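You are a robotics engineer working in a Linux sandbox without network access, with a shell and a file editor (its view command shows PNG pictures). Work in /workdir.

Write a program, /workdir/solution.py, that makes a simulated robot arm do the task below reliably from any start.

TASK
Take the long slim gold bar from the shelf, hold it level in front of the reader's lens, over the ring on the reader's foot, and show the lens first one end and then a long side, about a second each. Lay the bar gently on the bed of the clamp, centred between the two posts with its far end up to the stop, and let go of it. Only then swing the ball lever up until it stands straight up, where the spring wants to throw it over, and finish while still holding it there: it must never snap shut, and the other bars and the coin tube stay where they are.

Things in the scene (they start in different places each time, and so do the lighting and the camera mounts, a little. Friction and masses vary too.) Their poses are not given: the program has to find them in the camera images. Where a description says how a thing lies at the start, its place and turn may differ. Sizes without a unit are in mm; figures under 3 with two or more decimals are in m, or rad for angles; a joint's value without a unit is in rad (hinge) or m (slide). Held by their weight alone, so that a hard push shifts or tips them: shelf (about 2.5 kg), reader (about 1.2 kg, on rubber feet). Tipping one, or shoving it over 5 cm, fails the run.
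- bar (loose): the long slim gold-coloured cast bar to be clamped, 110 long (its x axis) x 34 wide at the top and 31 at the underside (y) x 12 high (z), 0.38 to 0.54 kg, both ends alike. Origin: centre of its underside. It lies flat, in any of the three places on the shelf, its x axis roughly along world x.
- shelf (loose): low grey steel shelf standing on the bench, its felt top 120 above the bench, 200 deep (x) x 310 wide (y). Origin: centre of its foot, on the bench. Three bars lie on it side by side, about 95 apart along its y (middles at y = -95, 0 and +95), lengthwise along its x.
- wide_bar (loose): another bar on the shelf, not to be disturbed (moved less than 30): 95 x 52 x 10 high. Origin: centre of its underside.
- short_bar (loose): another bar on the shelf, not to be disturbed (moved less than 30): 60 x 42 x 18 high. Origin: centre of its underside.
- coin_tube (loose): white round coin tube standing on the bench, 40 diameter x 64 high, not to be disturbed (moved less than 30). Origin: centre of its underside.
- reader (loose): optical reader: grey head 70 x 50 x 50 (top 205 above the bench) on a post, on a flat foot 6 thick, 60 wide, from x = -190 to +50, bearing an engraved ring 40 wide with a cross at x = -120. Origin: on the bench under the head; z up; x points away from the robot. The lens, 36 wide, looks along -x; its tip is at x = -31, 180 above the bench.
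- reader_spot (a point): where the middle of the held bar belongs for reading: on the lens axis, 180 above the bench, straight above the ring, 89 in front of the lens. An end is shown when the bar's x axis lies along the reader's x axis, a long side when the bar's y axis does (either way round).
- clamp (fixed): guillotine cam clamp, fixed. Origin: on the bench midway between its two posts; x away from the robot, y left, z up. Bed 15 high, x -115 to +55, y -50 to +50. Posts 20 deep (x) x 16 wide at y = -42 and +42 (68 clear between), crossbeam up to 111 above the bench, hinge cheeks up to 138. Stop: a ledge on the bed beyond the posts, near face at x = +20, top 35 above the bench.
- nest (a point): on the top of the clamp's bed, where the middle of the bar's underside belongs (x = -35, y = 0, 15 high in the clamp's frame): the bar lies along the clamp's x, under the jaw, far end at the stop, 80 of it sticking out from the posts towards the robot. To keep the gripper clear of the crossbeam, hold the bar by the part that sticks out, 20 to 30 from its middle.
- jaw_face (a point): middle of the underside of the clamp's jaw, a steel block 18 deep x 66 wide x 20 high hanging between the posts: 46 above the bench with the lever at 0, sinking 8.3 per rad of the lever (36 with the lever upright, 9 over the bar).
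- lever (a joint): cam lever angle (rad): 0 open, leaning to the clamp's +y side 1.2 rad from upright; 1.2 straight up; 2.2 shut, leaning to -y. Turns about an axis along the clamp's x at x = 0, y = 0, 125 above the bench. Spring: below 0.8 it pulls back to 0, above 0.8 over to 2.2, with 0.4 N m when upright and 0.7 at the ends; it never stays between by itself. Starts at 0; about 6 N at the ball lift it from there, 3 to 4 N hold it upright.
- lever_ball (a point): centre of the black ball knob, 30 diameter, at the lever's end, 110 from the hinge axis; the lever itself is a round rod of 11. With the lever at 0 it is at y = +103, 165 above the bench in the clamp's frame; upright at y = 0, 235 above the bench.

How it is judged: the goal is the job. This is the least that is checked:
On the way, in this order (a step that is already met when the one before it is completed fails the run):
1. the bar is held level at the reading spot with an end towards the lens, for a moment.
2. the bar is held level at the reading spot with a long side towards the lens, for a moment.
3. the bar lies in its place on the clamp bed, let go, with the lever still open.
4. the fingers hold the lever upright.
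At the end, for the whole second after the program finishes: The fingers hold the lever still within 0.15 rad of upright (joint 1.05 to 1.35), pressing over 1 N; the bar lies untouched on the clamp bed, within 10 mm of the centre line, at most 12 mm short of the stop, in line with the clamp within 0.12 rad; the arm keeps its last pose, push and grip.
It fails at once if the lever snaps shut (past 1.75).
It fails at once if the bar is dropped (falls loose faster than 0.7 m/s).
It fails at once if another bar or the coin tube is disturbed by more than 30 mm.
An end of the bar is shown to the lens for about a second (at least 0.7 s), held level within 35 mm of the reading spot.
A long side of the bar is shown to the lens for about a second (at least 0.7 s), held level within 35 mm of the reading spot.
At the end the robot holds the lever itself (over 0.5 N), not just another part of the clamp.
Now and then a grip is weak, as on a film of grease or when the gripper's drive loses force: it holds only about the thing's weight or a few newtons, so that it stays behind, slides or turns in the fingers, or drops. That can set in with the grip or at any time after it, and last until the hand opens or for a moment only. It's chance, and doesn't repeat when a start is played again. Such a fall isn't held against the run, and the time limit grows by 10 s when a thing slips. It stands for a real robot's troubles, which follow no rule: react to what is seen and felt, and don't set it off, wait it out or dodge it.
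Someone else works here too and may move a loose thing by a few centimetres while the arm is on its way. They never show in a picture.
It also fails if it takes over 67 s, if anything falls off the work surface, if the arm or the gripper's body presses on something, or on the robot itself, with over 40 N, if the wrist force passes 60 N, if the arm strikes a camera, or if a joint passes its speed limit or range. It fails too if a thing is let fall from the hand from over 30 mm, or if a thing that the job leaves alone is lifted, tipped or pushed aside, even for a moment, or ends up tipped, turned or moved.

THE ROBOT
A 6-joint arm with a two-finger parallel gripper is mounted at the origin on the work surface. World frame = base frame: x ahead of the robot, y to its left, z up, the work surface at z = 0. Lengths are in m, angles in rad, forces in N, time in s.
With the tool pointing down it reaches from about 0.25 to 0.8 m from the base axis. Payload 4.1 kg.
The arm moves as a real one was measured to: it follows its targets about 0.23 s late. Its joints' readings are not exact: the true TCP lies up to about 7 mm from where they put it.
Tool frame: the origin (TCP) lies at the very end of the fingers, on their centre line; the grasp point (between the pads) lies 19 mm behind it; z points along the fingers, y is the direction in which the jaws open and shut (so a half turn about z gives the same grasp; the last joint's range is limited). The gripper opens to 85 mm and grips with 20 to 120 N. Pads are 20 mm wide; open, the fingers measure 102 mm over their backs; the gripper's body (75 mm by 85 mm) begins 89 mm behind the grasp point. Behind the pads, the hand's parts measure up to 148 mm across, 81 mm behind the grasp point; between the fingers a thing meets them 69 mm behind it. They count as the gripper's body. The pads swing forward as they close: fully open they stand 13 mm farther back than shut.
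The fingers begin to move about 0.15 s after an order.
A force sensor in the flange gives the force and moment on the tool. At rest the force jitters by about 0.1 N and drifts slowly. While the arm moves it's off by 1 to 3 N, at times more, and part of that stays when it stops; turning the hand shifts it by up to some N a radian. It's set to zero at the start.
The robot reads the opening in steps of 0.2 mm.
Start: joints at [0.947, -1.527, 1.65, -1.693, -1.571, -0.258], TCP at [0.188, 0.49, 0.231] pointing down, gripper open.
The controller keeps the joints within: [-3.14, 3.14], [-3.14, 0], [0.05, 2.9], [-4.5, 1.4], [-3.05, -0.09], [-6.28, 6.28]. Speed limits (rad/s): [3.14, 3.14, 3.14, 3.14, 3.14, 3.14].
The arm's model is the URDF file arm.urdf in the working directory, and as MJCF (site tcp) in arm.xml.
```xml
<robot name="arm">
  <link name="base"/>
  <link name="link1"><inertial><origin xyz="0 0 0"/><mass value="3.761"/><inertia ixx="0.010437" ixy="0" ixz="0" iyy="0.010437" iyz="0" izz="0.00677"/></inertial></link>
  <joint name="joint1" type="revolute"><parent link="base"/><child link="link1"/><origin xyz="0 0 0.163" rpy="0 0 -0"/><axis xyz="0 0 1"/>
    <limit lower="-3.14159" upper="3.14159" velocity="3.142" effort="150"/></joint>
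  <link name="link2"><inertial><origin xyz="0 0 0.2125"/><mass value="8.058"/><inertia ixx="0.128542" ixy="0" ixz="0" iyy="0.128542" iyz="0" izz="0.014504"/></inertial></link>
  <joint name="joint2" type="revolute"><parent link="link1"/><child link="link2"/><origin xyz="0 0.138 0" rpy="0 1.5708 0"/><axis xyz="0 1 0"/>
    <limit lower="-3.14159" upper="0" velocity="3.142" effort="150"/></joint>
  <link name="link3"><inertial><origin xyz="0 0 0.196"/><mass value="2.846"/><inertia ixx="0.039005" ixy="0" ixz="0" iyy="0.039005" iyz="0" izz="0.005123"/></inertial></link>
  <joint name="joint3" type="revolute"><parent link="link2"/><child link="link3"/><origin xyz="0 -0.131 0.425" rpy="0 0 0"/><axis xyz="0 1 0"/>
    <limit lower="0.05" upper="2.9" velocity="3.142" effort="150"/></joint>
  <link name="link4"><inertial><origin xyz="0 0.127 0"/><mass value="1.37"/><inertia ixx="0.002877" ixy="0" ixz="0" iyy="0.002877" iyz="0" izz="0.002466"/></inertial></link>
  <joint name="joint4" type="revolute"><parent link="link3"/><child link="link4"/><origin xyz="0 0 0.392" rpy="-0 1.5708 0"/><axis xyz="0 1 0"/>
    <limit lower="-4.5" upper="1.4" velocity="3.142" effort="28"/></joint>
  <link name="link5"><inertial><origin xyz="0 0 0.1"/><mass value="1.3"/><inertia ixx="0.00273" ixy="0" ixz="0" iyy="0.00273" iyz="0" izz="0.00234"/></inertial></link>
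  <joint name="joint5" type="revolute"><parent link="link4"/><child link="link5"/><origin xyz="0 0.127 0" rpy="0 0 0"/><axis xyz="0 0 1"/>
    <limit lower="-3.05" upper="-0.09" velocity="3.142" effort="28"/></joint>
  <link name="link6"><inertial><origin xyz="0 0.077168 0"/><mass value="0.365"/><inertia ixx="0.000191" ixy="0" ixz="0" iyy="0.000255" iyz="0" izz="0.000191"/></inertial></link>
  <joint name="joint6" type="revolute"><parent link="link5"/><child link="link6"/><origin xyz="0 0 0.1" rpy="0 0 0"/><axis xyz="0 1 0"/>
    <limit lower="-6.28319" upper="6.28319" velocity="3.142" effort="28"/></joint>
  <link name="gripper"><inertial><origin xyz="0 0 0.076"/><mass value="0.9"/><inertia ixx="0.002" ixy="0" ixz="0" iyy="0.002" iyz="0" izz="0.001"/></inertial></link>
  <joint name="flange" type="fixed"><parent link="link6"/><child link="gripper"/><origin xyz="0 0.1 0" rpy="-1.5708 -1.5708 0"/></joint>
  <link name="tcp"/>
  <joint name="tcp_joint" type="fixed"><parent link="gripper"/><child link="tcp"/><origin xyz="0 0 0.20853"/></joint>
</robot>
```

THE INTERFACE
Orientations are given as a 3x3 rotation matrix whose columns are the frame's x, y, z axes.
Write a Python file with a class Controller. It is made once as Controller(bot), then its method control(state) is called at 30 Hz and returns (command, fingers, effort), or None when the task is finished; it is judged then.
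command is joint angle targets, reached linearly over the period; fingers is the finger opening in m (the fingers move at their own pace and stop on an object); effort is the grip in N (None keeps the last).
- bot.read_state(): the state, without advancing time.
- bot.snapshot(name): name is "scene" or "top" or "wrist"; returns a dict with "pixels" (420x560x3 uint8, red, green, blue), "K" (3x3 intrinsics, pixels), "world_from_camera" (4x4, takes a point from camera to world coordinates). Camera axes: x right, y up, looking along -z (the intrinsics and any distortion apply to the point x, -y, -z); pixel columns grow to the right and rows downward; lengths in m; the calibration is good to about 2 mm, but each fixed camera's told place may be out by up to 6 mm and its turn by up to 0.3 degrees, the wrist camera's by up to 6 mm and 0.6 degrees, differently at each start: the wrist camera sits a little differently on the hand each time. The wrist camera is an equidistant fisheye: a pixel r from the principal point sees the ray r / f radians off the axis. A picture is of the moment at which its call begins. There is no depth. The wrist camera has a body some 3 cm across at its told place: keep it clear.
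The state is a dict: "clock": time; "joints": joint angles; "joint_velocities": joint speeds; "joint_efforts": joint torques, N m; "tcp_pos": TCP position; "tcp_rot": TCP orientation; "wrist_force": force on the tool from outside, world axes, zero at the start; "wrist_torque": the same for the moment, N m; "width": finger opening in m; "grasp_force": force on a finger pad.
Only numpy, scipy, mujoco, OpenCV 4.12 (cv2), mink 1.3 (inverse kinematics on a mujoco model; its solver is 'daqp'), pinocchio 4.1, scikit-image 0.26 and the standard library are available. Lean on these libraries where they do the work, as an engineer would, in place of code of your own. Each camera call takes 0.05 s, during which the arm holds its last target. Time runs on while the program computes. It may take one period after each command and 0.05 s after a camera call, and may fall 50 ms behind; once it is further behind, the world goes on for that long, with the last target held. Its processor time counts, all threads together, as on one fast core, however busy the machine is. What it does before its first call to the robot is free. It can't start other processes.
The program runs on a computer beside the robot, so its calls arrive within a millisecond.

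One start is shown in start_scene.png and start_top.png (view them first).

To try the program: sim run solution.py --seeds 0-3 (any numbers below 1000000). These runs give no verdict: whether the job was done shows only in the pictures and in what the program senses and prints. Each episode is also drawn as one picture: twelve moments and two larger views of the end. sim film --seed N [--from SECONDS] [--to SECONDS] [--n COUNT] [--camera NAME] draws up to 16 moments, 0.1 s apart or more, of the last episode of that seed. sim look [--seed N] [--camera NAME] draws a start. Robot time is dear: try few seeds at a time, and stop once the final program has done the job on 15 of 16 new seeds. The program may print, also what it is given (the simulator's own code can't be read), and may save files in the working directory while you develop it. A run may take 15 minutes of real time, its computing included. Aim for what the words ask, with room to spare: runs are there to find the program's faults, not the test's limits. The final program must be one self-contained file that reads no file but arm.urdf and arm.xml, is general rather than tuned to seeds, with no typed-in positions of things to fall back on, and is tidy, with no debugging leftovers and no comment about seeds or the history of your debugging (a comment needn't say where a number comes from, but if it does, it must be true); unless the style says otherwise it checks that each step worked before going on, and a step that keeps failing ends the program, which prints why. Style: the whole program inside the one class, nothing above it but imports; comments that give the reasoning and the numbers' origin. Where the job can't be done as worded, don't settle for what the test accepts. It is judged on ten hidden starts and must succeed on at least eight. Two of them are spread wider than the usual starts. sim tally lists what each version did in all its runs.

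```bash
cd /workdir; ls -la; cat arm.xml; sim --help; nproc; python -V
```

View /workdir/start_scene.png

View /workdir/start_top.png

```text
total 592
drwxr-xr-x  3 agent agent   4096 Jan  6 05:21 .
drwxr-xr-x 23 root  root    4096 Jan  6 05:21 ..
-rw-r--r--  1 agent agent   2854 Jan  1  1970 arm.urdf
-rw-r--r--  1 agent agent   1909 Jan  1  1970 arm.xml
drwxr-xr-x  2 agent agent   4096 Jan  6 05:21 pics
-rw-r--r--  1 agent agent 297625 Jan  1  1970 start_scene.png
-rw-r--r--  1 agent agent 284365 Jan  1  1970 start_top.png
<mujoco model="arm">
  <compiler angle="radian" eulerseq="XYZ"/>
  <worldbody>
    <body name="link1" pos="0 0 0.163" euler="0 0 -0">
      <joint name="joint1" axis="0 0 1" range="-3.14159 3.14159" armature="2.92"/>
      <inertial pos="0 0 0" mass="3.761" fullinertia="0.010437 0.010437 0.00677 0 0 0"/>
      <body name="link2" pos="0 0.138 0" euler="0 1.5708 0">
        <joint name="joint2" axis="0 1 0" range="-3.14159 0" armature="2.92"/>
        <inertial pos="0 0 0.2125" mass="8.058" fullinertia="0.128542 0.128542 0.014504 0 0 0"/>
        <body name="link3" pos="0 -0.131 0.425" euler="0 0 0">
          <joint name="joint3" axis="0 1 0" range="0.05 2.9" armature="2.59"/>
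          <inertial pos="0 0 0.196" mass="2.846" fullinertia="0.039005 0.039005 0.005123 0 0 0"/>
          <body name="link4" pos="0 0 0.392" euler="-0 1.5708 0">
            <joint name="joint4" axis="0 1 0" range="-4.5 1.4" armature="0.303"/>
            <inertial pos="0 0.127 0" mass="1.37" fullinertia="0.002877 0.002877 0.002466 0 0 0"/>
            <body name="link5" pos="0 0.127 0" euler="0 0 0">
              <joint name="joint5" axis="0 0 1" range="-3.05 -0.09" armature="0.298"/>
              <inertial pos="0 0 0.1" mass="1.3" fullinertia="0.00273 0.00273 0.00234 0 0 0"/>
              <body name="link6" pos="0 0 0.1" euler="0 0 0">
                <joint name="joint6" axis="0 1 0" range="-6.28319 6.28319" armature="0.292"/>
                <inertial pos="0 0.077168 0" mass="0.365" fullinertia="0.000191 0.000255 0.000191 0 0 0"/>
                <body name="gripper" pos="0 0.1 0" euler="-1.5708 -1.5708 0">
                  <inertial pos="0 0 0.076" mass="0.9" diaginertia="0.002 0.002 0.001"/>
                  <site name="tcp" pos="0 0 0.20853"/>
                </body>
              </body>
            </body>
          </body>
        </body>
      </body>
    </body>
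  </worldbody>
</mujoco>usage: sim [-h] {run,look,film,tally} ...

positional arguments:
  {run,look,film,tally}

options:
  -h, --help            show this help message and exit
4
Python 3.13.15
```

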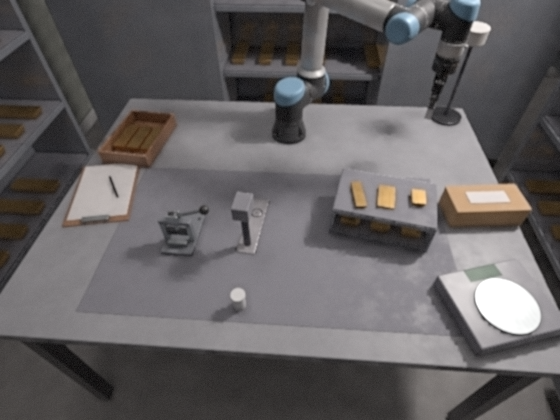

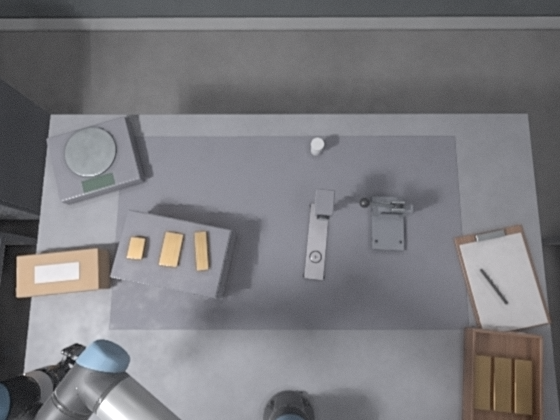

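```bash
cd /workdir; for c in run look film tally; do sim $c --help; done; ls pics; for s in 1 2 3 4 5 6; do sim look --seed $s; done; ls pics
```

```text
usage: sim run [-h] [--seeds SEEDS] [--film] program

positional arguments:
  program

options:
  -h, --help     show this help message and exit
  --seeds SEEDS
  --film
usage: sim look [-h] [--seed SEED] [--camera CAMERA]

options:
  -h, --help       show this help message and exit
  --seed SEED
  --camera CAMERA
usage: sim film [-h] [--seed SEED] [--from START] [--to STOP] [--n N]
                [--camera CAMERA]

options:
  -h, --help       show this help message and exit
  --seed SEED
  --from START
  --to STOP
  --n N
  --camera CAMERA
usage: sim tally [-h] [program]

positional arguments:
  program

options:
  -h, --help  show this help message and exit
picture: /workdir/pics/look_1.png
picture: /workdir/pics/look_2.png
picture: /workdir/pics/look_3.png
picture: /workdir/pics/look_4.png
picture: /workdir/pics/look_5.png
picture: /workdir/pics/look_6.png
look_1.png
look_2.png
look_3.png
look_4.png
look_5.png
look_6.png
```

```bash
cd /workdir; python -c "
import cv2
for i in range(1,7): print(cv2.imread(f'pics/look_{i}.png').shape)"
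```

View /workdir/pics/look_1.png

```text
(420, 560, 3)
(420, 560, 3)
(420, 560, 3)
(420, 560, 3)
(420, 560, 3)
(420, 560, 3)
```

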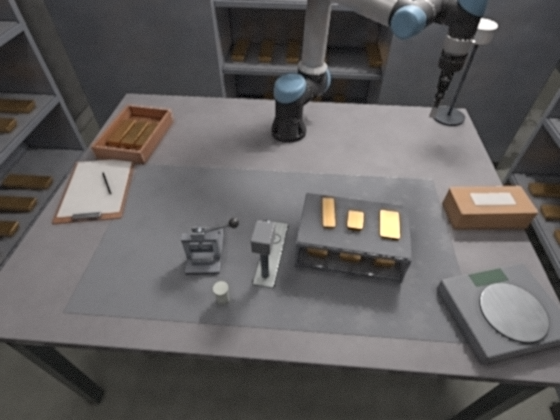

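```bash
cd /workdir; mkdir -p dev/looks; for s in $(seq 0 23); do for c in top scene; do f=$(sim look --seed $s --camera $c | awk '{print $2}'); cp $f dev/looks/${c}_$s.png; done; done; sim look --seed 0 --camera wrist; ls pics | head -50; python -c "
import cv2,numpy as np
ims=[cv2.imread(f'dev/looks/top_{i}.png')[90:390] for i in range(12)]
cv2.imwrite('dev/m.png',np.vstack([np.hstack(ims[i:i+3]) for i in range(0,12,3)]))"
```

View /workdir/dev/m.png

```text
picture: /workdir/pics/look_55.png
look_1.png
look_10.png
look_11.png
look_12.png
look_13.png
look_14.png
look_15.png
look_16.png
look_17.png
look_18.png
look_19.png
look_2.png
look_20.png
look_21.png
look_22.png
look_23.png
look_24.png
look_25.png
look_26.png
look_27.png
look_28.png
look_29.png
look_3.png
look_30.png
look_31.png
look_32.png
look_33.png
look_34.png
look_35.png
look_36.png
look_37.png
look_38.png
look_39.png
look_4.png
look_40.png
look_41.png
look_42.png
look_43.png
look_44.png
look_45.png
look_46.png
look_47.png
look_48.png
look_49.png
look_5.png
look_50.png
look_51.png
look_52.png
look_53.png
look_54.png
```

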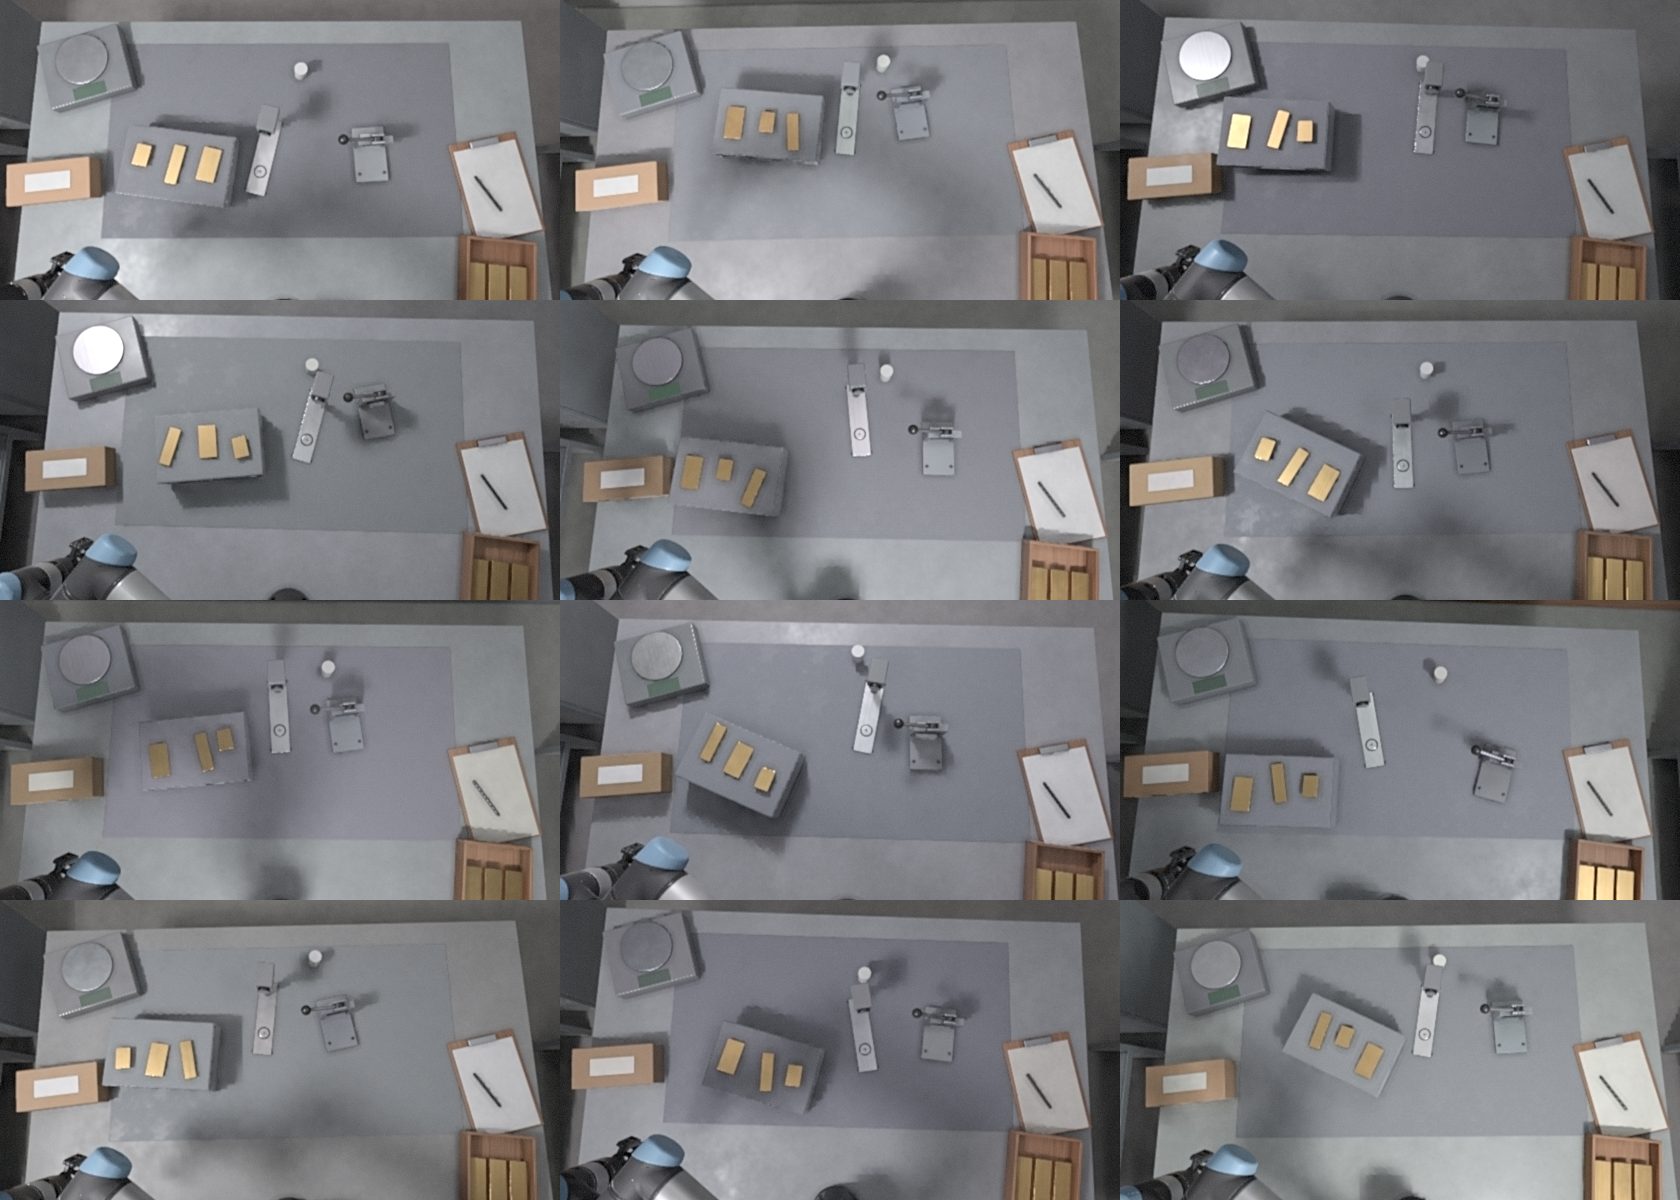

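```bash
cd /workdir; cat > dev/p0.py <<'E'
import numpy as np, pickle, time
class Controller:
    def __init__(s,bot):
        s.bot=bot
        st=bot.read_state(); print(st)
        d={}
        for n in ['top','scene','wrist']:
            d[n]=bot.snapshot(n); print(n,{k:v for k,v in d[n].items() if k!='pixels'})
        T=np.eye(4);T[:3,:3]=st['tcp_rot'];T[:3,3]=st['tcp_pos']
        print(np.linalg.inv(T)@d['wrist']['world_from_camera'])
        d['st']=st
        pickle.dump(d,open('dev/p0_%d.pkl'%(time.time()*1000),'wb'))
    def control(s,st): return None
E
sim run dev/p0.py --seeds 0-1; ls dev
```

View /workdir/pics/look_55.png

```text
seed 0: ran (1.45 s)
  peaks (forces smoothed over 0.04 s; joint_speed as a share of its limit): {'wrist_N': 0.02, 'joint_speed': 0.0}
  printed:
    {'clock': 0.0, 'joints': array([ 0.946896, -1.527108,  1.649616, -1.6932  , -1.5708  , -0.25812 ]), 'joint_velocities': array([ 3.31905229e-04, -2.15846754e-04, -8.50165737e-04, -3.53940325e-04,
           -8.96747096e-04,  2.01490456e-05]), 'joint_efforts': array([ 6.13425389e-03, -2.48748051e+01, -2.29703754e+01, -2.52625786e+00,
            2.86129238e-03,  3.05729569e-03]), 'tcp_pos': array([0.18778327, 0.49024716, 0.23115494]), 'tcp_rot': array([[ 3.57678104e-01,  9.33844939e-01, -5.79670527e-05],
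           [ 9.33844935e-01, -3.57678108e-01, -8.68181625e-05],
           [-1.01808247e-04, -2.30792828e-05, -9.99999995e-01]]), 'wrist_force': array([0., 0., 0.]), 'wrist_torque': array([-3.14509100e-05, -4.42524352e-04,  2.67687583e-04]), 'grasp_force': 0.0, 'width': 0.085338}
    top {'K': array([[399.09474279,   0.        , 285.42084402],
           [  0.        , 399.09474279, 217.25220871],
           [  0.        ,   0.        ,   1.        ]]), 'world_from_camera': array([[-0.00730537,  0.98549416, -0.16955205,  0.37825051],
           [-0.99997175, -0.00689995,  0.00298019, -0.00631567],
           [ 0.00176706,  0.16956903,  0.98551673,  1.25124393],
           [ 0.        ,  0.        ,  0.        ,  1.        ]])}
    scene {'K': array([[359.6843735 ,   0.        , 281.47948792],
           [  0.        , 359.6843735 , 210.29580282],
           [  0.        ,   0.        ,   1.        ]]), 'world_from_camera': array([[-0.11978315, -0.74529087,  0.65589139,  1.27065464],
           [ 0.99277909, -0.09421433,  0.07425182,  0.08714338],
           [ 0.00645517,  0.66004938,  0.75119448,  0.93639795],
           [ 0.        ,  0.        ,  0.        ,  1.        ]])}
    wrist {'K': array([[325.1922621 ,   0.        , 282.69150483],
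           [  0.        , 325.1922621 , 206.33453258],
           [  0.        ,   0.        ,   1.        ]]), 'world_from_camera': array([[ 9.34044120e-01,  3.45010624e-01,  9.23539452e-02,
             1.97403671e-01],
           [-3.57157377e-01,  9.02592036e-01,  2.40346051e-01,
             5.69284591e-01],
           [-4.35994215e-04, -2.57478709e-01,  9.66283874e-01,
             4.19832700e-01],
           [ 0.00000000e+00,  0.00000000e+00,  0.00000000e+00,
             1.00000000e+00]])}
    [[ 5.57566993e-04  9.66309961e-01  2.57380551e-01  7.72304969e-02]
     [ 9.99999759e-01 -6.45044275e-04  2.55442181e-04 -1.92903521e-02]
     [ 4.12858175e-04  2.57380347e-01 -9.66310088e-01 -1.88685180e-01]
     [ 0.00000000e+00  0.00000000e+00  0.00000000e+00  1.00000000e+00]]
seed 1: ran (1.45 s)
  peaks (forces smoothed over 0.04 s; joint_speed as a share of its limit): {'wrist_N': 0.02, 'joint_speed': 0.0}
  printed:
    {'clock': 0.0, 'joints': array([ 0.946896, -1.527096,  1.649604, -1.6932  , -1.5708  , -0.258096]), 'joint_velocities': array([-1.96256744e-04,  1.56470601e-04, -7.37517894e-04, -6.78551352e-05,
            5.72962812e-04,  6.86568165e-04]), 'joint_efforts': array([ 7.78380235e-03, -2.48847799e+01, -2.29666106e+01, -2.52512820e+00,
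            1.12670242e-02,  7.09823827e-03]), 'tcp_pos': array([0.18778625, 0.4902513 , 0.23115472]), 'tcp_rot': array([[ 3.57700517e-01,  9.33836355e-01, -5.79670527e-05],
           [ 9.33836351e-01, -3.57700521e-01, -8.68181625e-05],
           [-1.01808801e-04, -2.30768394e-05, -9.99999995e-01]]), 'wrist_force': array([0., 0., 0.]), 'wrist_torque': array([0.00512911, 0.00341921, 0.0019327 ]), 'grasp_force': 0.0, 'width': 0.085338}
    top {'K': array([[399.09474279,   0.        , 285.42084402],
           [  0.        , 399.09474279, 217.25220871],
           [  0.        ,   0.        ,   1.        ]]), 'world_from_camera': array([[-1.98733467e-02,  9.83837774e-01, -1.77955851e-01,
             3.60744489e-01],
           [-9.99793067e-01, -2.03292187e-02, -7.38492430e-04,
             4.25687636e-03],
           [-4.34426016e-03,  1.77904350e-01,  9.84038195e-01,
             1.27230333e+00],
           [ 0.00000000e+00,  0.00000000e+00,  0.00000000e+00,
             1.00000000e+00]])}
    scene {'K': array([[359.6843735 ,   0.        , 281.47948792],
           [  0.        , 359.6843735 , 210.29580282],
           [  0.        ,   0.        ,   1.        ]]), 'world_from_camera': array([[-0.07833624, -0.73653368,  0.67184936,  1.27344806],
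           [ 0.99690073, -0.06276594,  0.04742764,  0.06572961],
           [ 0.00723721,  0.67348242,  0.73916781,  0.89802338],
           [ 0.        ,  0.        ,  0.        ,  1.        ]])}
    wrist {'K': array([[325.1922621 ,   0.        , 282.69150483],
           [  0.        , 325.1922621 , 206.33453258],
           [  0.        ,   0.        ,   1.        ]]), 'world_from_camera': array([[ 9.34044120e-01,  3.45010624e-01,  9.23539452e-02,
             1.97404544e-01],
           [-3.57157377e-01,  9.02592036e-01,  2.40346051e-01,
             5.69284199e-01],
           [-4.35994215e-04, -2.57478709e-01,  9.66283874e-01,
             4.19837573e-01],
           [ 0.00000000e+00,  0.00000000e+00,  0.00000000e+00,
             1.00000000e+00]])}
    [[ 5.81566987e-04  9.66309945e-01  2.57380557e-01  7.72250528e-02]
     [ 9.99999746e-01 -6.68235714e-04  2.49265048e-04 -1.92925502e-02]
     [ 4.12858175e-04  2.57380347e-01 -9.66310088e-01 -1.88690275e-01]
     [ 0.00000000e+00  0.00000000e+00  0.00000000e+00  1.00000000e+00]]
2 run
looks
m.png
p0.py
p0_1799212999652.pkl
p0_1799212999685.pkl
```

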